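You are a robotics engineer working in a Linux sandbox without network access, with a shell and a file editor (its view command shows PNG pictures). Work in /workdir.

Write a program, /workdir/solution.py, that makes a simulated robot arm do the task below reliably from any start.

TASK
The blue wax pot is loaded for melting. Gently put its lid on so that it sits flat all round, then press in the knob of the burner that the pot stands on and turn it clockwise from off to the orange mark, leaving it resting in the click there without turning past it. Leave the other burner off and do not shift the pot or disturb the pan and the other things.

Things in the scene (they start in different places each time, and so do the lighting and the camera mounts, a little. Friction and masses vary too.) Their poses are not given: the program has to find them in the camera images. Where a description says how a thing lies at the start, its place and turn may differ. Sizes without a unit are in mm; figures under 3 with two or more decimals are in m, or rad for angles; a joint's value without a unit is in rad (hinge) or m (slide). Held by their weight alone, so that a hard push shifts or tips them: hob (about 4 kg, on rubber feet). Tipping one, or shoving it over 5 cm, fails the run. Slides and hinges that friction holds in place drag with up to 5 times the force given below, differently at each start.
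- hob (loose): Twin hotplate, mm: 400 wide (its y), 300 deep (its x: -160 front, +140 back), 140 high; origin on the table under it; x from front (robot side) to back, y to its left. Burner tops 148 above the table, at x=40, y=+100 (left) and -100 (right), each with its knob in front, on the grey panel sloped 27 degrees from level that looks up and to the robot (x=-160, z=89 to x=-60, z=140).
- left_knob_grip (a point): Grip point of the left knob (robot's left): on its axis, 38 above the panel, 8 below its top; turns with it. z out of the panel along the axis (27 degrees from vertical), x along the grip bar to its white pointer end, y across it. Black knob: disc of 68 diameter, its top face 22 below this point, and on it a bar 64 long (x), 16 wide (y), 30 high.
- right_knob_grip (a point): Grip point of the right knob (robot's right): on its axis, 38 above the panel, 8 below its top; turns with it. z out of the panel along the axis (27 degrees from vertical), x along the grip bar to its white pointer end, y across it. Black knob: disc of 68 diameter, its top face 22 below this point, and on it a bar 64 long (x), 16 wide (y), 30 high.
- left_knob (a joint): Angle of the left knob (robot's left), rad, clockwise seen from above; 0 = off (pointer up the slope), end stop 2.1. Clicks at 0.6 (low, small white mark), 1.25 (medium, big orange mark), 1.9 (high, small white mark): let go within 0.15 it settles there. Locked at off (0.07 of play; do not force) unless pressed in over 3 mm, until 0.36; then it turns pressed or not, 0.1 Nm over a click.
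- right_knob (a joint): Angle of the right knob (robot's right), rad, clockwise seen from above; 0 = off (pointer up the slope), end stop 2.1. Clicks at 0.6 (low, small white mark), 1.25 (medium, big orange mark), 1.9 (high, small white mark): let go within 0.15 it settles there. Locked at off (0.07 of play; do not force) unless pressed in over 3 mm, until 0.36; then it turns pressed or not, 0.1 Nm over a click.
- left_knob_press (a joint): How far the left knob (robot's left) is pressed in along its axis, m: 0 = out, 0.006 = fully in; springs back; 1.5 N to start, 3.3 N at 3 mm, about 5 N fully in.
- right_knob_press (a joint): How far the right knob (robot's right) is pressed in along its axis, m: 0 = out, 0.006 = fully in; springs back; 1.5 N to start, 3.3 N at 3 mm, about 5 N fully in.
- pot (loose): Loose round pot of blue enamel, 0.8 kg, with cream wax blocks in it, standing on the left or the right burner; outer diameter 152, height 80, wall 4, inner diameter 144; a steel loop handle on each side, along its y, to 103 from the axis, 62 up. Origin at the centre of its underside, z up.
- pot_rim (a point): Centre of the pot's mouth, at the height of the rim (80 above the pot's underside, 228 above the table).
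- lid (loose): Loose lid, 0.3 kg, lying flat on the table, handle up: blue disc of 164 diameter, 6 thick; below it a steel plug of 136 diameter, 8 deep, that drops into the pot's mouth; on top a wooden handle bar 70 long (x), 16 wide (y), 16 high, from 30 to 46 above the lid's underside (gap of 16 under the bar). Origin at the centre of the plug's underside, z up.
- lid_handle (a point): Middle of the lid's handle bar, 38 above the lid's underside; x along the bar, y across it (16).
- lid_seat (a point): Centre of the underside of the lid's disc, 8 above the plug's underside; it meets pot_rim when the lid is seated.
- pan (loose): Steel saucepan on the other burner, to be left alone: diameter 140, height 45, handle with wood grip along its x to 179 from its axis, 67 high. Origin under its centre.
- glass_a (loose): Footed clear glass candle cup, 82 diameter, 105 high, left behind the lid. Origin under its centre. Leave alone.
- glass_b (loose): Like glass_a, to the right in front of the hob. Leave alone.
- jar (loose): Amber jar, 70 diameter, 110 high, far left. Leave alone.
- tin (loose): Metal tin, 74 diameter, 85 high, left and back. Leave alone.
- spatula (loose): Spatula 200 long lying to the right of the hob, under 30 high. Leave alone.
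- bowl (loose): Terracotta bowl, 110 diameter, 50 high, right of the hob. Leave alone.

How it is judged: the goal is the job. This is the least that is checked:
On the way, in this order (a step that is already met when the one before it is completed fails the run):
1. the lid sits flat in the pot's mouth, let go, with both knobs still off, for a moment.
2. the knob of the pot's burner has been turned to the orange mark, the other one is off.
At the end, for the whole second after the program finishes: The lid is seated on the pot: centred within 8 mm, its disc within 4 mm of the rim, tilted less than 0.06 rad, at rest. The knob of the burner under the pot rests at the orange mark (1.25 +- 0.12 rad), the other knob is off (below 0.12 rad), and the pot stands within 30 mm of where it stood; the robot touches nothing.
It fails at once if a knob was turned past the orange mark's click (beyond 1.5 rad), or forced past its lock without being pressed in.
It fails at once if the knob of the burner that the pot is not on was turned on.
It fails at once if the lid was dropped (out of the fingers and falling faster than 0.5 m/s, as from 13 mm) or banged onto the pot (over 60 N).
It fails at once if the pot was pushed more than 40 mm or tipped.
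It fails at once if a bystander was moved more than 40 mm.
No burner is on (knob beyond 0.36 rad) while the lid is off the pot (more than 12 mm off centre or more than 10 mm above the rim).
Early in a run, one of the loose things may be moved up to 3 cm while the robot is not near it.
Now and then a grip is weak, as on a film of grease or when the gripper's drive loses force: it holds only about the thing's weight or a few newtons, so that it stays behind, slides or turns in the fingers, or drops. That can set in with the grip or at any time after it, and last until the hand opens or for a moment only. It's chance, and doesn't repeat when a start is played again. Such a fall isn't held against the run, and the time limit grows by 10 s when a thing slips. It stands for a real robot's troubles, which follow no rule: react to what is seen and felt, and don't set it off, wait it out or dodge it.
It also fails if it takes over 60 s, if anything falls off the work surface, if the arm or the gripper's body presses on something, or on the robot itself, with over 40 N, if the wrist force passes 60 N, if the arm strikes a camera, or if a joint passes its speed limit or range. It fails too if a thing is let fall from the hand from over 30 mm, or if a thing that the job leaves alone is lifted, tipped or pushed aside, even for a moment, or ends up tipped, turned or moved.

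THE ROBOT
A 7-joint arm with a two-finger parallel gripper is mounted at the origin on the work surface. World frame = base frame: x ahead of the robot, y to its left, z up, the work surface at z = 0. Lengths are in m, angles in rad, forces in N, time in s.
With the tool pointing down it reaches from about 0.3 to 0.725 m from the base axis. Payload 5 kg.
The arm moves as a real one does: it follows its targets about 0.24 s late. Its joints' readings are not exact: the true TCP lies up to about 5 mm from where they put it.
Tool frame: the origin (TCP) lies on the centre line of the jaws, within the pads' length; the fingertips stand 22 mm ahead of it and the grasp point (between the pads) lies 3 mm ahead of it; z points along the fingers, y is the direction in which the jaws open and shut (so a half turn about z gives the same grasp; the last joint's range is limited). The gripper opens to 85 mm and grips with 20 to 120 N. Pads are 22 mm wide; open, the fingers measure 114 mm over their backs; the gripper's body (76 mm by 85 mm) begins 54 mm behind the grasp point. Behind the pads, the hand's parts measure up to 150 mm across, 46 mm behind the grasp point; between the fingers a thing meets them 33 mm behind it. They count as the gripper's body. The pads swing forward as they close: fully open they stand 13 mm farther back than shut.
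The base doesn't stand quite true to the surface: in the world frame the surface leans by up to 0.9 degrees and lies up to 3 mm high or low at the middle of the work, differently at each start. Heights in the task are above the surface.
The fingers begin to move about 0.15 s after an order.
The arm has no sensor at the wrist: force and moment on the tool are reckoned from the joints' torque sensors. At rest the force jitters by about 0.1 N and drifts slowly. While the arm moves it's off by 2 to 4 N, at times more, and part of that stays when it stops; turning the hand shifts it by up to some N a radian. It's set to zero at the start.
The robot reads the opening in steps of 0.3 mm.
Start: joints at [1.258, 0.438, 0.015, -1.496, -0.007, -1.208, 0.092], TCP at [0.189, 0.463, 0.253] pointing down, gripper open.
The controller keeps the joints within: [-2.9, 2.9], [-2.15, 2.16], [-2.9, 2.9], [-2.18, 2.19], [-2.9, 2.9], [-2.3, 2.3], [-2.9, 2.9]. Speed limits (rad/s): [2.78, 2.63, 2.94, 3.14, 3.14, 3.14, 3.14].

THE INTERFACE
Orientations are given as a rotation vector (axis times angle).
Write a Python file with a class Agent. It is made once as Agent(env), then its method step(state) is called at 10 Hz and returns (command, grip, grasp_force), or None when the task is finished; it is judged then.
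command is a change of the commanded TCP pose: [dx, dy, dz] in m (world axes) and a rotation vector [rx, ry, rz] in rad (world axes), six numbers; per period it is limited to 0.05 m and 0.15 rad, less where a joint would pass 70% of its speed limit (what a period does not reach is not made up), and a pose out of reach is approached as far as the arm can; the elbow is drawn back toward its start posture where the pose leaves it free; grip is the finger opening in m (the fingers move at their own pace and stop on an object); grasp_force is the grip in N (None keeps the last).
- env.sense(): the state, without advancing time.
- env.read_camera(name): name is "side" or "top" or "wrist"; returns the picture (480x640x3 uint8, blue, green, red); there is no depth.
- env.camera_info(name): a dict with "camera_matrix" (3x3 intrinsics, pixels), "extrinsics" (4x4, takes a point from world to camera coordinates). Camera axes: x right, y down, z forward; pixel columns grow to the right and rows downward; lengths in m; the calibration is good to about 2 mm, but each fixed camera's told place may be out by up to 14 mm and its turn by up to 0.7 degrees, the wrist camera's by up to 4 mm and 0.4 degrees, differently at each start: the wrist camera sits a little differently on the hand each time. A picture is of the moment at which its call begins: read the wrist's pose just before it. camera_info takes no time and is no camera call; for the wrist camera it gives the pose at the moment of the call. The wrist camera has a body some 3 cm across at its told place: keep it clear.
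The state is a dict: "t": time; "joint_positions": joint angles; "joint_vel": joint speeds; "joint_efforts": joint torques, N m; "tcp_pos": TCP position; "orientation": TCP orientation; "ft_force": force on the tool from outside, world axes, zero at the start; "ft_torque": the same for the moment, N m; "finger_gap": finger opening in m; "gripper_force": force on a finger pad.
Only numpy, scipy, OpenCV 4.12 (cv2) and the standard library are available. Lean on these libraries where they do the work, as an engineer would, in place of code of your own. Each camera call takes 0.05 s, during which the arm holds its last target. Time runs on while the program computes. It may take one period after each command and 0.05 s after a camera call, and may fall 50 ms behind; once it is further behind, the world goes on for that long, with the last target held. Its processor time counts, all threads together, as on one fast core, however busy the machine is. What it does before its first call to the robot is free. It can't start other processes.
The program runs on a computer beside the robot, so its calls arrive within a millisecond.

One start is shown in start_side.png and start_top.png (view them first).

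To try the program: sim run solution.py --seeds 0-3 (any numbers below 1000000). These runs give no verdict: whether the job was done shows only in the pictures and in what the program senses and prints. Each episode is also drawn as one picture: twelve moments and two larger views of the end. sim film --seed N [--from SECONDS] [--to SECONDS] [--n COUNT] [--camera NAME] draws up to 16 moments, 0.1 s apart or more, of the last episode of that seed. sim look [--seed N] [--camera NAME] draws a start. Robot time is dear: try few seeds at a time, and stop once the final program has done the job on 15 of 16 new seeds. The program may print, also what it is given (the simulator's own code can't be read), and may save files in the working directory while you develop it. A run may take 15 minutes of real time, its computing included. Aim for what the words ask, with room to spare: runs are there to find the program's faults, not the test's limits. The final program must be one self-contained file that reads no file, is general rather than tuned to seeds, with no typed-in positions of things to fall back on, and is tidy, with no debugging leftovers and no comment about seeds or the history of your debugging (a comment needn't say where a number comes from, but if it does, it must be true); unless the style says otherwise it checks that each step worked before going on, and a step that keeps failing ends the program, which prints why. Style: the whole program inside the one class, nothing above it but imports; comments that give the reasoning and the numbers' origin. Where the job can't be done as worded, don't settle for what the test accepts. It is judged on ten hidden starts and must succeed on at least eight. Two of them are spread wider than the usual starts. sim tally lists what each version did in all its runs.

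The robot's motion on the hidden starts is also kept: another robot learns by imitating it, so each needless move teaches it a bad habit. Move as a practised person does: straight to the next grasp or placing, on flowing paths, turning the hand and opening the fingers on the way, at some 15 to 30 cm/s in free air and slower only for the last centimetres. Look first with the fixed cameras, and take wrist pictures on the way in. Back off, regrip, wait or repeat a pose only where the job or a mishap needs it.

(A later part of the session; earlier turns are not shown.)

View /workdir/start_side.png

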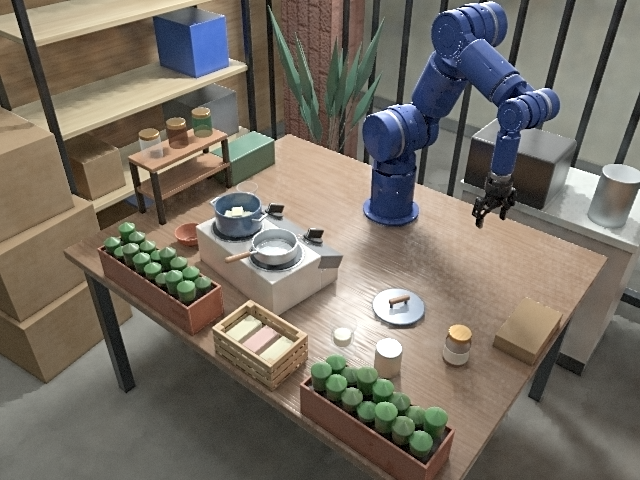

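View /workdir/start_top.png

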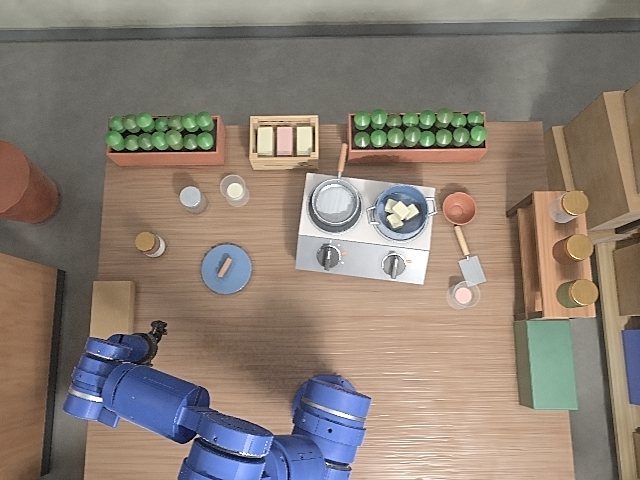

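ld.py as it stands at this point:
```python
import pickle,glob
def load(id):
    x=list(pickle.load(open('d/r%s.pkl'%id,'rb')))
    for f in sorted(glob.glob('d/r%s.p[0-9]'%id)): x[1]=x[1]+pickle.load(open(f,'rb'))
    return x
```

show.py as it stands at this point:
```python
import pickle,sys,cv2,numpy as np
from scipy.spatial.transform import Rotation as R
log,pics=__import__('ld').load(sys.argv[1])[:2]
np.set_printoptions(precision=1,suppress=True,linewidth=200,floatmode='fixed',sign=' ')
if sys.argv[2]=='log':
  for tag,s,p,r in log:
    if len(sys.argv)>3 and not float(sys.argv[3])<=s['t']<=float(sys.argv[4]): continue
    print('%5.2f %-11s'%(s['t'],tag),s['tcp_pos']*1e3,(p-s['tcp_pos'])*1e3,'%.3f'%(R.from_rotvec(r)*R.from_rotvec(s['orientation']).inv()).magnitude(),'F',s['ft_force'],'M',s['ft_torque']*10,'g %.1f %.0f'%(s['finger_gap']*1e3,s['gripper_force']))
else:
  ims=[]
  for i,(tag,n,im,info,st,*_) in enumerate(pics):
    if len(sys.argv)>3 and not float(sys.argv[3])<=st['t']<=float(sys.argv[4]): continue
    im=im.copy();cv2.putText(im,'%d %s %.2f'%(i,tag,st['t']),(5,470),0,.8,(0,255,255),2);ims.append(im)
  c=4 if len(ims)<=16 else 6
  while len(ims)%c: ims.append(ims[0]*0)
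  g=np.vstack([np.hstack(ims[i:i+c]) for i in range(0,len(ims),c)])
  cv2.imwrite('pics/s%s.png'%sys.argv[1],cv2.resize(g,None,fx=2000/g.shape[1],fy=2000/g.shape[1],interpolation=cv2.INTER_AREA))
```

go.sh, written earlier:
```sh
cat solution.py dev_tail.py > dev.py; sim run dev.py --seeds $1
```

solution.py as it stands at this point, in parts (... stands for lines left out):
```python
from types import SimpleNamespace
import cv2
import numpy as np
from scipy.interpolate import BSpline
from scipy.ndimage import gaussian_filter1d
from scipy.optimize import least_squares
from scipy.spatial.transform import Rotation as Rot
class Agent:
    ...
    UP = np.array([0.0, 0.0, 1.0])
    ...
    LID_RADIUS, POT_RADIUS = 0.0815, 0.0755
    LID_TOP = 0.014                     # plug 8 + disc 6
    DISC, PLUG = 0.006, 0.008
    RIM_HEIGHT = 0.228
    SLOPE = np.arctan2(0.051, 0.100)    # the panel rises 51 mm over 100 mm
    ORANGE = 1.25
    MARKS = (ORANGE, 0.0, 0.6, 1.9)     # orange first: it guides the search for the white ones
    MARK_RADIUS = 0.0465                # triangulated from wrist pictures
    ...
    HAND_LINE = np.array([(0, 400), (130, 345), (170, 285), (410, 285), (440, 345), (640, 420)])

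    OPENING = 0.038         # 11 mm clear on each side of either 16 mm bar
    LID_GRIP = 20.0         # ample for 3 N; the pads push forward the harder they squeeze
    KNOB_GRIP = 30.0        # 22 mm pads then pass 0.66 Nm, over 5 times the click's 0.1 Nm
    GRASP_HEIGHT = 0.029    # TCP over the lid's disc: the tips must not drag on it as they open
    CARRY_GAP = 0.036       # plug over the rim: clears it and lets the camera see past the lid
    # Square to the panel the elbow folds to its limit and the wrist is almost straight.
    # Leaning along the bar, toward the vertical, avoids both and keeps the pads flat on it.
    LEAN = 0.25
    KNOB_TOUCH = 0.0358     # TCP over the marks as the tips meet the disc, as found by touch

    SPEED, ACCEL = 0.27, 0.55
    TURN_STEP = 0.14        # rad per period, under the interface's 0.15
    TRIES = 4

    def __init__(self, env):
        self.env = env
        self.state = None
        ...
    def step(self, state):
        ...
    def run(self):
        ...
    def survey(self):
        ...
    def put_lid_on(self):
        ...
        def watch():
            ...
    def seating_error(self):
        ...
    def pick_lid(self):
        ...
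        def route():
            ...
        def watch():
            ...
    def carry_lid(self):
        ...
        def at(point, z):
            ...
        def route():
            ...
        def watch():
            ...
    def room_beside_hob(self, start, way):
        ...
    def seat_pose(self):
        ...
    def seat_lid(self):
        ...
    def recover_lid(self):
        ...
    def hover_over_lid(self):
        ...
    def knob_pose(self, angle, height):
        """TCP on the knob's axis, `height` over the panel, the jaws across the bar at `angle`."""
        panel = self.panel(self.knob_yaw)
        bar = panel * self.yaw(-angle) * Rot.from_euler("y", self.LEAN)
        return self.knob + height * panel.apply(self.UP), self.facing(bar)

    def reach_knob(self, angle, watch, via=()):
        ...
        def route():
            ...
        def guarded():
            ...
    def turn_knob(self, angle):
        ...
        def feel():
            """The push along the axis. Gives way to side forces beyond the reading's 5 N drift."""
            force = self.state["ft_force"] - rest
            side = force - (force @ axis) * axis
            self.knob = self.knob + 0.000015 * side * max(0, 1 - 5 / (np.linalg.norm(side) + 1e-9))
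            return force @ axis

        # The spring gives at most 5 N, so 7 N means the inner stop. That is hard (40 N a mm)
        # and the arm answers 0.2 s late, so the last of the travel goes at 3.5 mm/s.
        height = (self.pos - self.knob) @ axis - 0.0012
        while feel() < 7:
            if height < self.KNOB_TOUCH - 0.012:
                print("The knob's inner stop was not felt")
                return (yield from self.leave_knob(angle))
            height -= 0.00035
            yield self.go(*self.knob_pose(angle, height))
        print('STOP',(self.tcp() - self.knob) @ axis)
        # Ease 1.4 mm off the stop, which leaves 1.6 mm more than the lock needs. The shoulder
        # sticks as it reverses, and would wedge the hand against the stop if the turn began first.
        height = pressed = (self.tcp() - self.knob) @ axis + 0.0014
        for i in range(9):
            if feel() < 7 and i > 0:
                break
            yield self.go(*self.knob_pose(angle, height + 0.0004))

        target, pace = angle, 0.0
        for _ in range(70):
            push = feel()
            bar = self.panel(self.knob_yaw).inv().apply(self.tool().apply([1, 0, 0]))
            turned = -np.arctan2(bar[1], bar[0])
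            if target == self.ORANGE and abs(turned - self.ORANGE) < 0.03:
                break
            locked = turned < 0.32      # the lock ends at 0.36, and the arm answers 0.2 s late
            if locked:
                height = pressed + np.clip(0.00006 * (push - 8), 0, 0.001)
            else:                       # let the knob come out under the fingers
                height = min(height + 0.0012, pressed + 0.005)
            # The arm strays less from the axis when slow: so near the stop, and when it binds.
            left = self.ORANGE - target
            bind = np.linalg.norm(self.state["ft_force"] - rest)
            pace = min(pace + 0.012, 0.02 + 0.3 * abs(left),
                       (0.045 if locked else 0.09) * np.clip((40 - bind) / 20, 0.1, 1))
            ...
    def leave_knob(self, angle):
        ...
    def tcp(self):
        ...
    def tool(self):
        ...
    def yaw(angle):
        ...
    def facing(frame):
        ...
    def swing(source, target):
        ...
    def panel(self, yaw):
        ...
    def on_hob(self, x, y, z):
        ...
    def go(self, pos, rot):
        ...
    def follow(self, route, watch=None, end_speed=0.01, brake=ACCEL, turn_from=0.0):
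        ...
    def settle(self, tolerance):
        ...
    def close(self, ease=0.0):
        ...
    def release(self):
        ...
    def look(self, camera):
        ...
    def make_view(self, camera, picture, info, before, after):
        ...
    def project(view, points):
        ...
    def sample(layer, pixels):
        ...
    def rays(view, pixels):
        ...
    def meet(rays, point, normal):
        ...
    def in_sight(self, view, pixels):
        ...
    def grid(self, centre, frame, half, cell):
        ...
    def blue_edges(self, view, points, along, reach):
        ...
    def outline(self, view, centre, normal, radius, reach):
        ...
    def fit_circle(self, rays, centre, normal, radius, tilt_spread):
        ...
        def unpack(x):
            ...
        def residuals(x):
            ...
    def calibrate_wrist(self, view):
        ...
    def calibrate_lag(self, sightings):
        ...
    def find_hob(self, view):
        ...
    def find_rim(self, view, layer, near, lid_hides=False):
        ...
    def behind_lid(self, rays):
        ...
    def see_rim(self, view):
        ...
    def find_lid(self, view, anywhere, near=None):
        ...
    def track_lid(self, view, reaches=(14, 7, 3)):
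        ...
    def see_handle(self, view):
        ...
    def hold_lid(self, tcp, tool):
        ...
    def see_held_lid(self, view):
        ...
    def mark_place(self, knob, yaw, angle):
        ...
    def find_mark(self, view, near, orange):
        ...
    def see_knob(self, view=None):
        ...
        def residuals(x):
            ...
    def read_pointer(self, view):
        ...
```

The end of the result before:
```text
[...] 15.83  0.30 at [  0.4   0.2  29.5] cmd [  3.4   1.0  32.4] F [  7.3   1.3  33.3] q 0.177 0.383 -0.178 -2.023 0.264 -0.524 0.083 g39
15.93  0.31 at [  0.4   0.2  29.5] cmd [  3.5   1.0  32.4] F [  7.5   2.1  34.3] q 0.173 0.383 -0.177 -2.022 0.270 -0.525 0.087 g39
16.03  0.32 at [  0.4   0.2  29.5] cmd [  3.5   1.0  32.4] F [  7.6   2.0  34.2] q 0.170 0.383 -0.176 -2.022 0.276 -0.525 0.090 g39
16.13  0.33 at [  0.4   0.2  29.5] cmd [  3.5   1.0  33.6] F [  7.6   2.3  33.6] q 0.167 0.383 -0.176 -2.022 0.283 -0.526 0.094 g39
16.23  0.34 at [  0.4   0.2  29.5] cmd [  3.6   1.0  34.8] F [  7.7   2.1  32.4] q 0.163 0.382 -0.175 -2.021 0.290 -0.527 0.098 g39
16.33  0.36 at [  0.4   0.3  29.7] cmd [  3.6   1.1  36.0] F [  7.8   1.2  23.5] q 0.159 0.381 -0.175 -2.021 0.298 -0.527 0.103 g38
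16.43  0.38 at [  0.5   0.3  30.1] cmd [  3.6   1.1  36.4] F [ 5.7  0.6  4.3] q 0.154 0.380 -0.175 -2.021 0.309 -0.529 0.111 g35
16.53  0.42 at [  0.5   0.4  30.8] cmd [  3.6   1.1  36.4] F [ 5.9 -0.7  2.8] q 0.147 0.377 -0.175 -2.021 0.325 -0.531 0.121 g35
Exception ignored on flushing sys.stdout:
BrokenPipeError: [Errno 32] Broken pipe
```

```bash
cd /workdir && cp solution.py v8.py && python3 - <<'E'
s=open('solution.py').read()
a=s.index("    # Square to the panel the elbow"); b=s.index("    KNOB_TOUCH =")
s=s[:a]+'''    # Square to the panel the elbow folds to its limit and the wrist is almost straight.
    # Leaning along the bar, toward the vertical, avoids both and keeps the pads flat on it.
    # The lean grows until the lock is passed: that keeps the shoulder moving the way it pressed.
    # Were it to reverse, its friction would wedge the hand against the knob's inner stop.
    LEAN = ((0.0, 0.4, ORANGE), (0.23, 0.38, 0.27))     # knob angles, and the lean at each
'''+s[b:]
s=s.replace('Rot.from_euler("y", self.LEAN)','Rot.from_euler("y", np.interp(angle, *self.LEAN))')
a=s.index("        print('STOP'"); b=s.index("        target, pace = angle")
s=s[:a]+'''        # Ease 0.6 mm off the stop. Friction holds the hand about as much higher again, which
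        # still leaves over half of the 3 mm between the stop and the lock.
        height = pressed = (self.tcp() - self.knob) @ axis + 0.0006

'''+s[b:]
s=s.replace("(0.045 if locked else 0.09) * np.clip((40 - bind) / 20, 0.1, 1))","(0.045 if locked else 0.09) * np.clip((45 - bind) / 20, 0.3, 1))")
open('solution.py','w').write(s)
E
cat > ks.py <<'E'
import ld,sys,numpy as np
from scipy.spatial.transform import Rotation as R
for id in sys.argv[1:]:
    log,_,est=ld.load(id);T=[(l,e) for l,e in zip(log,est) if l[0]=='turn_']
    K=R.from_euler('z',T[-1][1]['knob_yaw'])*R.from_euler('y',-.4716);n=K.apply([0,0,1]);k=T[0][1]['knob']
    th=np.array([-np.arctan2(*K.inv().apply(R.from_rotvec(l[1]['orientation']).apply([1,0,0]))[1::-1]) for l,e in T])
    h=np.array([(l[1]['tcp_pos']-k)@n*1e3 for l,e in T]);c=np.array([(l[2]-k)@n*1e3 for l,e in T]);F=np.array([l[1]['ft_force'] for l,e in T])
    i=np.argmin(c);j=np.argmax(th>.38)
    print(id,'y %.3f stop %.1f'%(k[1],h[i+1]),'dh',np.round(h[i+1:j]-h[i+1],1).tolist(),'\n   Fn',(F[i+1:j]@n).astype(int).tolist(),'max|F| %.0f'%np.linalg.norm(F,axis=1).max(),'thmax %.2f'%th.max(),'q4min %.2f'%min(l[1]['joint_positions'][3] for l,e in T),'T %.1f'%(T[-1][0][1]['t']-T[0][0][1]['t']))
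E
sh go.sh 22-23; sh go.sh 25-26; python3 ks.py 20660 20972 22199 23060
```

```text
seed 22: ran (17.11 s, 0.11 s of it while the program computed)
  peaks (forces smoothed over 0.04 s; joint_speed as a share of its limit): {'wrist_N': 30.84, 'joint_speed': 0.38}
  printed:
    Done: lid seated, knob seen at 1.25 rad
    id 20660 t 15.7 lag 0.0 seat [[0.2, 0.4, 6.5, 18.3], [0.1, 0.5, 6.4, 17.8], [0.0, 0.4, 6.1, 12.4]] rim [36, 54, 51, 41, 29]
    F {'turn_': 34}
seed 23: ran (17.47 s, 0.07 s of it while the program computed)
  peaks (forces smoothed over 0.04 s; joint_speed as a share of its limit): {'wrist_N': 29.0, 'joint_speed': 0.36}
  printed:
    Done: lid seated, knob seen at 1.25 rad
    id 20972 t 16.1 lag 0.0 seat [[0.2, 0.4, 6.3, 15.7], [0.1, 0.3, 6.3, 13.8], [-0.1, 0.3, 6.2, 9.8]] rim [40, 54, 48, 40, 28]
    F {'turn_': 28}
seed 22 drawn, picture: /workdir/pics/film_41_22.png
seed 23 drawn, picture: /workdir/pics/film_41_23.png
2 run
seed 25: ran (18.0 s, 0.15 s of it while the program computed)
  peaks (forces smoothed over 0.04 s; joint_speed as a share of its limit): {'wrist_N': 24.5, 'joint_speed': 0.4}
  printed:
    Done: lid seated, knob seen at 1.23 rad
    id 22199 t 16.6 lag 0.0 seat [[0.4, 0.4, 6.5, 25.0], [0.3, 0.5, 6.4, 23.5], [0.3, 0.6, 6.4, 25.5]] rim [35, 59, 55, 44, 34]
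    F {'turn_': 25, 'turn_/close': 19}
seed 26: ran (17.97 s, 0.07 s of it while the program computed)
  peaks (forces smoothed over 0.04 s; joint_speed as a share of its limit): {'wrist_N': 32.37, 'joint_speed': 0.37}
  printed:
    Done: lid seated, knob seen at 1.25 rad
    id 23060 t 16.6 lag 8.7 seat [[-0.1, 0.4, 5.5, 14.1], [-0.5, 0.4, 5.9, 12.5], [-0.9, 1.1, 5.6, 15.1]] rim [35, 58, 35]
    F {'carry': 15, 'turn_': 25, 'turn_/close': 14}
seed 25 drawn, picture: /workdir/pics/film_43_25.png
seed 26 drawn, picture: /workdir/pics/film_43_26.png
2 run
20660 y -0.006 stop 30.0 dh [0.0, -0.2, -0.2, 0.1, 0.8, 0.8, 0.5, 0.2, 0.1, 0.1, 0.1, 0.0, -0.1] 
   Fn [10, 18, 19, 5, 4, 3, 4, 4, 8, 10, 13, 14, 19] max|F| 34 thmax 1.21 q4min -2.06 T 4.6
20972 y -0.016 stop 28.5 dh [0.0, -0.2, -0.3, -0.0, 0.6, 0.7, 0.4, 0.1, -0.0, -0.0, -0.1, -0.1, -0.3] 
   Fn [9, 18, 19, 10, 4, 4, 5, 6, 10, 9, 9, 11, 18] max|F| 28 thmax 1.22 q4min -2.09 T 5.0
22199 y 0.011 stop 29.3 dh [0.0, -0.2, -0.2, 0.1, 1.0, 1.5, 1.3, 1.0, 0.9, 0.8, 0.7, 0.6, 0.3] 
   Fn [11, 17, 16, 6, 5, 5, 6, 6, 6, 7, 8, 5, 6] max|F| 25 thmax 1.22 q4min -2.05 T 4.8
23060 y -0.026 stop 28.4 dh [0.0, -0.1, -0.1, 0.3, 1.2, 1.6, 1.3, 1.0, 0.8, 0.8, 0.7, 0.5, 0.2] 
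   Fn [12, 19, 16, 2, 1, 1, 0, 0, 0, 1, 0, 1, 2] max|F| 26 thmax 1.22 q4min -2.01 T 5.1
```

```bash
cd /workdir && sed -i 's/((0.0, 0.4, ORANGE), (0.23, 0.38, 0.27))/((0.0, 0.52, ORANGE), (0.23, 0.41, 0.3))/; s/@ axis + 0.0006/@ axis + 0.0005/; s/Ease 0.6 mm/Ease 0.5 mm/' solution.py && sh go.sh 22; sh go.sh 27; sh go.sh 21; sh go.sh 4;  python3 ks.py 20660 19492 25158 21078
```

```text
seed 22: ran (17.02 s, 0.12 s of it while the program computed)
  peaks (forces smoothed over 0.04 s; joint_speed as a share of its limit): {'wrist_N': 24.21, 'joint_speed': 0.38}
  printed:
    Done: lid seated, knob seen at 1.25 rad
    id 20660 t 15.6 lag 0.0 seat [[0.2, 0.4, 6.4, 17.1], [0.1, 0.4, 6.3, 10.4], [0.0, 0.4, 6.2, 11.9]] rim [36, 54, 52, 43, 31]
    F {'turn_': 25}
seed 22 drawn, picture: /workdir/pics/film_44_22.png
1 run
seed 27: ran (17.92 s, 0.12 s of it while the program computed)
  peaks (forces smoothed over 0.04 s; joint_speed as a share of its limit): {'wrist_N': 19.99, 'joint_speed': 0.36}
  printed:
    Done: lid seated, knob seen at 1.25 rad
    id 19492 t 16.5 lag 0.0 seat [[0.1, 0.2, 3.8, 10.3], [0.1, 0.2, 3.7, 9.2], [-0.2, 0.2, 3.8, 14.7]] rim [29, 52, 48, 45, 34]
    F {'turn_': 22, 'turn_/close': 21}
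seed 27 drawn, picture: /workdir/pics/film_45_27.png
1 run
seed 21: ran (23.46 s, 0.06 s of it while the program computed)
  peaks (forces smoothed over 0.04 s; joint_speed as a share of its limit): {'wrist_N': 30.94, 'joint_speed': 0.38}
  printed:
    Looking for the lid again
    Looking for the lid again
    Done: lid seated, knob seen at 1.24 rad
    id 25158 t 22.1 lag 0.0 seat [[0.1, 0.3, 4.0, 21.7], [0.1, 0.3, 3.9, 24.8], [-0.1, 0.2, 3.9, 23.9]] rim [32, 51, 47, 36]
    F {'carry': 34, 'turn_': 21}
seed 21 drawn, picture: /workdir/pics/film_46_21.png
1 run
seed 4: ran (17.95 s, 0.05 s of it while the program computed)
  peaks (forces smoothed over 0.04 s; joint_speed as a share of its limit): {'wrist_N': 37.11, 'joint_speed': 0.38}
  printed:
    Done: lid seated, knob seen at 1.23 rad
    id 21078 t 16.6 lag 0.0 seat [[-0.0, 0.1, 5.4, 8.4], [-0.1, 0.3, 5.5, 13.2], [-0.0, 0.4, 5.5, 19.8]] rim [52, 55, 46, 34]
    F {'carry': 29, 'turn_': 22}
seed 4 drawn, picture: /workdir/pics/film_47_4.png
1 run
20660 y -0.006 stop 30.0 dh [0.0, -0.2, -0.2, 0.1, 0.8, 0.9, 0.5, 0.2, 0.1, 0.1, 0.1, 0.1, 0.2] 
   Fn [14, 21, 22, 10, 4, 4, 4, 9, 11, 12, 13, 13, 11] max|F| 26 thmax 1.20 q4min -2.06 T 4.5
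19492 y 0.076 stop 30.8 dh [0.0, -0.2, -0.1, 0.1, 0.5, 0.6, 0.4, 0.2, 0.2, 0.2, 0.2, 0.3, 0.5] 
   Fn [14, 20, 18, 7, 5, 4, 5, 7, 8, 7, 5, 4, 3] max|F| 22 thmax 1.21 q4min -2.13 T 4.3
25158 y 0.013 stop 28.8 dh [0.0, -0.2, -0.1, 0.4, 1.0, 1.2, 1.2, 1.1, 0.9, 0.8, 0.7, 0.6, 0.6] 
   Fn [13, 20, 18, 5, 4, 3, 3, 3, 4, 4, 4, 5, 4] max|F| 22 thmax 1.20 q4min -2.07 T 4.9
21078 y -0.130 stop 28.8 dh [0.0, -0.2, -0.3, -0.0, 0.4, 0.5, 0.4, 0.6, 0.6, 0.4, 0.4, 0.3, 0.3] 
   Fn [10, 18, 21, 11, 4, 4, 3, 3, 3, 4, 3, 3, 3] max|F| 22 thmax 1.20 q4min -2.05 T 4.7
```

```bash
cd /workdir && python3 show.py 25158 log 3 11 | cut -c1-200; python3 show.py 21078 log 3 5.2| cut -c1-200; cat > t7.py <<'E'
import ld,glob,numpy as np,ik
for f in sorted(glob.glob('d/r[0-9]*.pkl')):
    try:
        import pickle;log,_,est=pickle.load(open(f,'rb'));T=[(l,e) for l,e in zip(log,est) if l[0]=='turn_']
        k=T[0][1]['knob'];q=T[8][0][1]['joint_positions'];J=np.linalg.pinv(ik.fk(q)[2])
        print(f,k.round(3),'r %.3f'%np.hypot(*k[:2]),'yaw %.2f'%T[0][1]['knob_yaw'],'q4 %.2f'%q[3],'dq4/dr %.1f'%(J[3,:2]@k[:2]/np.hypot(*k[:2])),'qmax',np.abs([l[1]['joint_positions'] for l in log]).max(0).round(2))
    except Exception as e: pass
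E
python3 t7.py
```

View /workdir/pics/film_46_21.png

```text
 3.10 pick_/close [ 584.5  339.6   41.0] [-0.6 -0.4  0.1] 0.002 F [ 1.4 -1.5  1.5] M [ 3.1  4.2  1.6] g 38.1 0
 3.20 pick_/close [ 584.4  339.3   40.0] [-0.5 -0.0  2.5] 0.002 F [ 1.4 -1.7  1.6] M [ 3.3  4.4  1.9] g 32.0 0
 3.30 pick_/close [ 583.9  339.0   39.1] [ 0.0  0.2  5.0] 0.001 F [ 1.9 -1.6  1.8] M [ 3.3  5.5  1.1] g 17.2 0
 3.40 carry       [ 584.2  339.2   39.0] [-0.3  0.1 17.4] 0.002 F [-5.6 -3.7 34.2] M [  0.8  18.8   1.4] g 15.6 27
 3.55 carry       [ 583.9  339.3   38.8] [ 0.0 -0.0 42.4] 0.001 F [ 2.2 -1.5  0.0] M [ 3.4  3.9  1.1] g 15.6 19
 3.70 carry       [ 583.1  339.4   45.5] [ 0.7 -0.1 72.5] 0.029 F [ 1.6 -0.4 -1.7] M [ 2.8  0.8  0.8] g 15.8 9
 3.85 carry       [ 581.1  338.0   64.3] [  2.8   1.2  87.1] 0.072 F [ 0.8 -0.0 -1.5] M [ 1.5  0.7 -0.0] g 15.6 6
 4.00 recov       [ 583.3  339.1   95.1] [  0.6   0.2  61.7] 0.056 F [ 1.9  0.1  0.2] M [ 0.2  1.7 -1.5] g 0.0 0
 4.15 recov       [ 584.4  339.0  127.7] [-0.6  0.2 33.6] 0.025 F [ 2.4 -0.2  0.3] M [ 0.1  2.1 -1.8] g 0.0 0
 4.25 recov/settl [ 585.1  339.0  143.8] [-1.2  0.2 17.5] 0.012 F [ 1.1 -0.1  0.4] M [-0.5  0.3 -1.2] g 5.8 0
 4.35 pick_       [ 584.4  339.7  152.7] [  6.6 -10.2   6.6] 0.004 F [ 1.8 -0.6  0.7] M [ 0.6  2.0 -0.7] g 20.8 0
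 4.55 pick_       [ 583.5  339.9  158.4] [ 15.2 -20.6  -8.9] 0.018 F [ 1.9  0.0  0.6] M [ 0.9  3.3 -1.7] g 38.1 0
 4.70 pick_       [ 587.4  334.8  159.6] [ 13.8 -20.0 -25.3] 0.025 F [-0.0  1.6  0.8] M [-0.3  1.5 -2.1] g 38.1 0
 4.85 pick_       [ 593.9  325.3  159.5] [  7.0 -11.1 -49.9] 0.041 F [ 1.8  1.5  0.7] M [-1.5  1.8 -4.1] g 38.1 0
 5.00 pick_       [ 602.4  319.6  151.0] [ -2.2  -5.9 -78.4] 0.044 F [ 2.0  1.2  2.1] M [-0.5  3.0 -3.5] g 38.1 0
 5.15 pick_       [ 601.7  315.8  126.3] [ -1.7  -2.6 -79.4] 0.030 F [ 2.5  0.1  1.9] M [ 1.2  5.9 -2.5] g 38.1 0
 5.30 pick_       [ 600.8  315.8   96.3] [ -0.6  -2.5 -58.4] 0.016 F [ 1.5  0.5  1.8] M [ 1.0  4.8 -2.2] g 38.1 0
 5.45 pick_/settl [ 599.3  315.4   66.9] [  0.8  -2.1 -28.9] 0.006 F [ 0.7 -0.3  1.4] M [ 2.2  4.3  0.2] g 38.1 0
 5.55 pick_/settl [ 599.2  313.8   53.1] [  1.0  -0.5 -15.2] 0.003 F [ 1.6  0.8  0.7] M [ 0.4  4.2 -2.7] g 38.1 0
 5.65 pick_/settl [ 600.4  312.6   45.1] [-0.2  0.7 -7.2] 0.003 F [ 1.2  0.9  0.5] M [-0.4  2.5 -2.5] g 38.1 0
 5.75 pick_/close [ 600.6  313.0   41.5] [-0.4  0.3 -2.0] 0.002 F [ 1.3  1.2  0.5] M [-0.6  2.6 -3.2] g 38.1 0
 5.90 pick_/close [ 600.6  314.0   40.2] [-0.4 -0.7  0.8] 0.003 F [ 1.3  0.6  0.5] M [-0.0  2.4 -2.2] g 38.1 0
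 6.00 pick_/close [ 600.6  313.8   39.9] [-0.4 -0.5  2.6] 0.003 F [ 1.2  0.6  0.6] M [ 0.1  2.5 -1.9] g 32.0 0
 6.10 pick_/close [ 600.5  313.6   39.6] [-0.3 -0.3  4.4] 0.002 F [ 1.2  0.6  0.6] M [ 0.0  2.3 -1.8] g 17.2 0
 6.20 carry       [ 600.8  313.7   39.6] [-0.6 -0.4 16.7] 0.002 F [-3.5 -1.2 17.9] M [-1.8  9.8 -1.2] g 15.6 24
 6.35 carry       [ 600.9  313.9   39.3] [-0.7 -0.6 41.8] 0.002 F [ 1.1 -0.3 -0.9] M [ 0.4  0.6 -0.4] g 15.6 22
 6.50 carry       [ 598.5  313.1   43.8] [  1.7   0.2  74.1] 0.036 F [ 1.0  0.3 -4.3] M [ 0.2 -2.2 -0.9] g 15.6 20
 6.65 carry       [ 596.8  312.0   63.0] [  3.4   1.3  94.0] 0.091 F [ 0.0 -0.7 -4.4] M [-1.0 -2.9  0.7] g 15.0 19
 6.80 recov       [ 599.9  312.9   95.4] [  0.3   0.4  67.2] 0.072 F [-0.2 -0.3 -0.9] M [ 0.2 -2.1  1.2] g 0.0 0
 6.95 recov       [ 601.2  312.8  130.8] [-1.0  0.5 36.2] 0.035 F [ 1.1 -0.8 -0.0] M [ 0.3 -0.2  0.4] g 0.0 0
 7.05 recov/settl [ 602.0  313.6  148.3] [-1.8 -0.3 18.7] 0.020 F [ 1.8 -1.6  0.4] M [ 1.5  0.9  1.2] g 5.8 0
 7.15 pick_       [ 601.0  313.7  157.9] [-0.6 -0.2  0.8] 0.005 F [ 3.4 -1.2  1.1] M [ 1.7  4.4 -1.2] g 20.8 0
 7.35 pick_       [ 599.9  313.9  164.0] [ -0.3  -0.3 -25.9] 0.026 F [ 3.6 -1.0 -0.5] M [ 0.4  2.9 -2.0] g 38.1 0
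 7.50 pick_       [ 600.4  313.4  164.1] [ -1.5  -0.4 -59.1] 0.058 F [ 4.2 -1.0 -0.1] M [ 1.4  3.4 -1.6] g 38.1 0
 7.65 pick_       [ 602.3  315.2  156.4] [ -4.0  -2.9 -87.7] 0.075 F [ 3.0 -1.4  2.5] M [ 2.6  5.6 -0.7] g 38.1 0
 7.80 pick_       [ 600.5  316.6  131.0] [ -2.3  -4.5 -86.3] 0.051 F [ 3.3  0.1  3.5] M [ 2.3  9.2 -3.7] g 38.1 0
 7.95 pick_       [ 598.8  318.4   98.1] [ -0.5  -6.3 -60.0] 0.022 F [ 2.6  0.7 -0.4] M [-0.7  3.0 -3.4] g 38.1 0
 8.10 pick_/settl [ 597.2  318.6   68.6] [  1.1  -6.6 -30.5] 0.008 F [ 0.3 -0.3  0.7] M [ 1.6  3.0  0.3] g 38.1 0
 8.20 pick_/settl [ 597.3  317.3   54.8] [  0.9  -5.2 -16.7] 0.005 F [ 0.2  0.8  0.6] M [ 0.5  2.0 -1.0] g 38.1 0
 8.30 pick_/settl [ 597.9  314.5   46.2] [ 0.4 -2.5 -8.1] 0.003 F [ 0.9  0.5  0.1] M [-0.1  2.1 -1.9] g 38.1 0
 8.40 pick_/close [ 598.4  313.1   42.4] [-0.1 -1.1 -2.8] 0.002 F [ 0.7 -0.0  0.7] M [ 0.7  2.1 -0.6] g 38.1 0
 8.55 pick_/close [ 598.9  312.8   40.9] [-0.7 -0.8  0.2] 0.003 F [ 0.5 -0.1  0.9] M [ 1.1  2.2 -0.0] g 38.1 0
 8.65 pick_/close [ 598.9  312.5   40.6] [-0.6 -0.5  1.9] 0.003 F [ 0.5 -0.4  0.7] M [ 1.1  2.1  0.1] g 32.0 0
 8.75 pick_/close [ 599.0  312.1   40.6] [-0.7 -0.1  3.5] 0.003 F [ 0.4 -0.4  0.4] M [ 0.9  1.4  0.3] g 17.2 0
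 8.85 carry       [ 599.2  312.0   40.6] [-0.9  0.1 15.8] 0.003 F [-0.4  1.3  6.6] M [ 5.6  3.5  0.5] g 15.6 24
 9.00 carry       [ 599.3  311.7   40.6] [-1.0  0.3 40.6] 0.003 F [-0.2  1.6  6.2] M [ 5.0  2.9  0.0] g 15.6 24
 9.15 carry       [ 597.1  308.7   43.2] [  1.2   3.3  75.2] 0.033 F [ 1.7  0.7 -4.9] M [-0.8  0.7 -2.5] g 15.6 22
 9.30 carry       [ 596.2  307.2   62.0] [  2.1   4.9  96.8] 0.086 F [ 1.9 -1.3 -5.7] M [ 0.2 -0.5  0.3] g 15.6 22
 9.45 carry       [ 599.5  309.6   95.4] [ -0.8  -1.1 100.7] 0.123 F [ 2.1 -0.9 -3.9] M [ 2.0  0.4  1.2] g 15.6 22
 9.60 carry       [ 600.8  308.4  132.0] [ -0.8 -11.7 100.0] 0.135 F [ 1.2 -0.6 -3.7] M [ 1.3  0.2  0.7] g 15.6 22
 9.75 carry       [ 601.2  307.4  169.8] [  0.5 -26.1  92.7] 0.134 F [ 0.7  2.1 -4.6] M [-2.0 -2.0 -3.2] g 15.6 22
 9.90 carry       [ 601.7  301.2  206.3] [  2.0 -37.7  80.4] 0.126 F [ 1.7  1.1 -4.6] M [-1.1 -0.7 -2.5] g 15.6 22
10.05 carry       [ 603.1  288.8  239.9] [  2.9 -46.6  62.1] 0.114 F [ 2.9  1.7 -3.4] M [-1.2  2.0 -4.9] g 15.6 22
10.20 carry       [ 604.8  273.0  268.3] [  3.6 -52.7  38.1] 0.100 F [ 1.8  0.5 -3.7] M [-1.2  0.4 -2.8] g 15.6 22
10.35 carry       [ 606.4  254.7  289.0] [  6.0 -69.0  19.8] 0.106 F [ 2.3  0.5 -5.0] M [-3.4 -0.6 -4.1] g 15.6 22
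10.50 carry       [ 608.7  236.6  301.2] [  7.4 -83.4   8.4] 0.113 F [ 1.3 -1.6 -5.1] M [-0.5 -0.7  0.4] g 15.6 22
10.65 carry       [ 609.7  210.4  307.0] [  9.6 -85.9   2.8] 0.072 F [ 2.5  1.3 -2.6] M [ 0.8  3.4 -4.2] g 15.6 22
10.80 carry       [ 613.2  174.0  309.7] [ -4.9 -84.6  -1.1] 0.028 F [ 1.0  0.3 -0.8] M [ 1.9  4.0 -2.6] g 15.6 22
10.95 carry       [ 617.4  143.6  310.3] [ -9.2 -74.6  -4.7] 0.009 F [ 1.4  0.8 -2.6] M [-0.9  0.9 -2.8] g 15.6 22
 3.10 carry       [ 470.6  405.8   44.0] [-1.2 -0.7 40.7] 0.003 F [-4.1 -0.1 24.1] M [-2.3  8.1 -0.4] g 15.6 25
 3.25 carry       [ 468.6  405.0   47.8] [  0.8   0.1  70.8] 0.003 F [ 0.8  3.0 -4.1] M [ 4.6 -1.6  0.2] g 15.6 22
 3.40 carry       [ 466.2  402.4   65.8] [  3.2   2.6  82.7] 0.052 F [ 2.8  2.1 -3.5] M [ 3.3 -4.5  1.6] g 15.6 22
 3.55 carry       [ 468.5  404.4   96.4] [  1.0   0.4  78.2] 0.101 F [ 3.1  2.5 -3.4] M [ 4.1 -5.0  1.4] g 15.6 22
 3.70 carry       [ 469.4  404.6  126.8] [ 1.4 -7.0 69.8] 0.122 F [ 2.1  2.6 -4.0] M [ 4.6 -3.4  0.8] g 15.6 22
 3.85 carry       [ 470.4  403.9  154.8] [  3.9 -24.3  66.0] 0.142 F [ 1.5  3.7 -2.9] M [ 5.8 -2.3  0.3] g 15.6 22
 4.00 carry       [ 470.1  401.8  179.0] [  9.9 -52.1  68.3] 0.180 F [ 1.5  3.3 -4.0] M [ 5.7 -2.5  0.4] g 15.6 22
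 4.15 carry       [ 469.8  393.2  202.0] [ 16.3 -74.9  67.4] 0.208 F [ 0.4  3.4 -3.0] M [ 4.7 -1.0  0.1] g 15.6 22
 4.30 carry       [ 476.5  368.6  228.9] [ 15.2 -79.6  58.7] 0.202 F [ 1.9  1.1 -4.4] M [ 2.3 -3.4  0.9] g 15.6 22
 4.45 carry       [ 485.1  338.5  255.9] [ 11.9 -77.2  44.9] 0.183 F [ 1.3  3.7 -3.4] M [ 6.3 -2.2 -0.5] g 15.6 22
 4.60 carry       [ 491.6  310.1  277.5] [ 10.5 -75.1  28.3] 0.165 F [ 1.3  4.7 -3.1] M [ 7.5 -2.2 -0.9] g 15.6 22
 4.75 carry       [ 495.6  281.1  292.1] [ 13.9 -84.9  15.7] 0.178 F [ 1.4  4.0 -1.7] M [ 5.8 -1.7 -0.8] g 15.6 22
 4.90 carry       [ 500.2  253.6  301.1] [ 17.1 -97.2   7.6] 0.198 F [ 3.0  4.7 -3.0] M [ 7.4 -4.7 -0.3] g 15.6 22
 5.05 carry       [ 505.9  221.5  305.5] [  19.0 -105.0    3.6] 0.212 F [ 1.8  5.7 -3.4] M [ 8.8 -2.8 -1.4] g 15.6 22
 5.20 carry       [ 511.2  182.5  307.9] [  21.4 -105.6    1.5] 0.216 F [ 2.4  4.7 -2.7] M [ 7.3 -3.8 -1.0] g 15.6 22
d/r17594.pkl [ 0.43 -0.10  0.12] r 0.438 yaw 0.11 q4 -2.05 dq4/dr 2.7 qmax [ 1.26  0.98  0.18  2.05  0.75  1.45  0.50]
d/r19492.pkl [ 0.44  0.08  0.12] r 0.445 yaw -0.10 q4 -2.09 dq4/dr 2.7 qmax [ 1.26  0.88  0.29  2.14  0.78  1.51  1.21]
d/r19803.pkl [ 0.44 -0.08  0.11] r 0.445 yaw -0.10 q4 -2.08 dq4/dr 2.7 qmax [ 1.26  0.97  0.21  2.08  0.79  1.48  1.30]
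d/r19952.pkl [ 0.42 -0.15  0.11] r 0.451 yaw -0.12 q4 -2.03 dq4/dr 2.7 qmax [ 1.26  0.70  0.33  2.03  0.77  1.44  1.10]
d/r20660.pkl [ 0.45 -0.01  0.12] r 0.447 yaw 0.00 q4 -2.06 dq4/dr 2.7 qmax [ 1.26  0.71  0.24  2.06  0.81  1.50  1.03]
d/r20694.pkl [ 0.47 -0.01  0.12] r 0.473 yaw -0.15 q4 -1.99 dq4/dr 2.8 qmax [ 1.26  0.84  0.23  2.07  0.71  1.50  0.74]
d/r20761.pkl [ 0.45  0.12  0.12] r 0.467 yaw 0.14 q4 -2.01 dq4/dr 2.8 qmax [ 1.26  0.88  0.24  2.08  0.72  1.49  0.72]
d/r20972.pkl [ 0.43 -0.02  0.12] r 0.433 yaw -0.01 q4 -2.09 dq4/dr 2.6 qmax [ 1.26  0.66  0.27  2.09  0.81  1.45  0.84]
d/r21078.pkl [ 0.43 -0.13  0.12] r 0.452 yaw -0.12 q4 -2.05 dq4/dr 2.7 qmax [ 1.26  0.95  0.15  2.05  0.75  1.53  0.25]
d/r21424.pkl [ 0.51 -0.23  0.12] r 0.560 yaw 0.09 q4 -1.69 dq4/dr 3.1 qmax [ 1.26  0.93  0.28  1.69  0.56  1.68  1.11]
d/r21444.pkl [ 0.50 -0.10  0.12] r 0.513 yaw -0.06 q4 -1.86 dq4/dr 2.9 qmax [ 1.26  0.95  0.19  1.89  0.67  1.57  0.94]
d/r22087.pkl [ 0.47 -0.11  0.12] r 0.479 yaw -0.15 q4 -1.97 dq4/dr 2.8 qmax [ 1.26  0.93  0.16  1.99  0.72  1.50  0.71]
d/r22199.pkl [ 0.47  0.01  0.12] r 0.471 yaw -0.11 q4 -2.01 dq4/dr 2.7 qmax [ 1.26  0.90  0.22  2.06  0.74  1.57  1.19]
d/r23060.pkl [ 0.48 -0.03  0.12] r 0.477 yaw -0.08 q4 -2.00 dq4/dr 2.8 qmax [ 1.26  0.81  0.31  2.02  0.75  1.47  1.10]
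d/r24900.pkl [ 0.42 -0.09  0.12] r 0.433 yaw -0.02 q4 -2.07 dq4/dr 2.7 qmax [ 1.26  1.03  0.24  2.07  0.79  1.48  0.57]
d/r25158.pkl [ 0.45  0.01  0.12] r 0.452 yaw 0.13 q4 -2.07 dq4/dr 2.7 qmax [ 1.26  1.08  0.20  2.07  0.77  1.66  0.63]
d/r25213.pkl [ 0.48 -0.18  0.12] r 0.517 yaw 0.00 q4 -1.83 dq4/dr 2.9 qmax [ 1.26  0.92  0.13  1.83  0.65  1.60  0.85]
```

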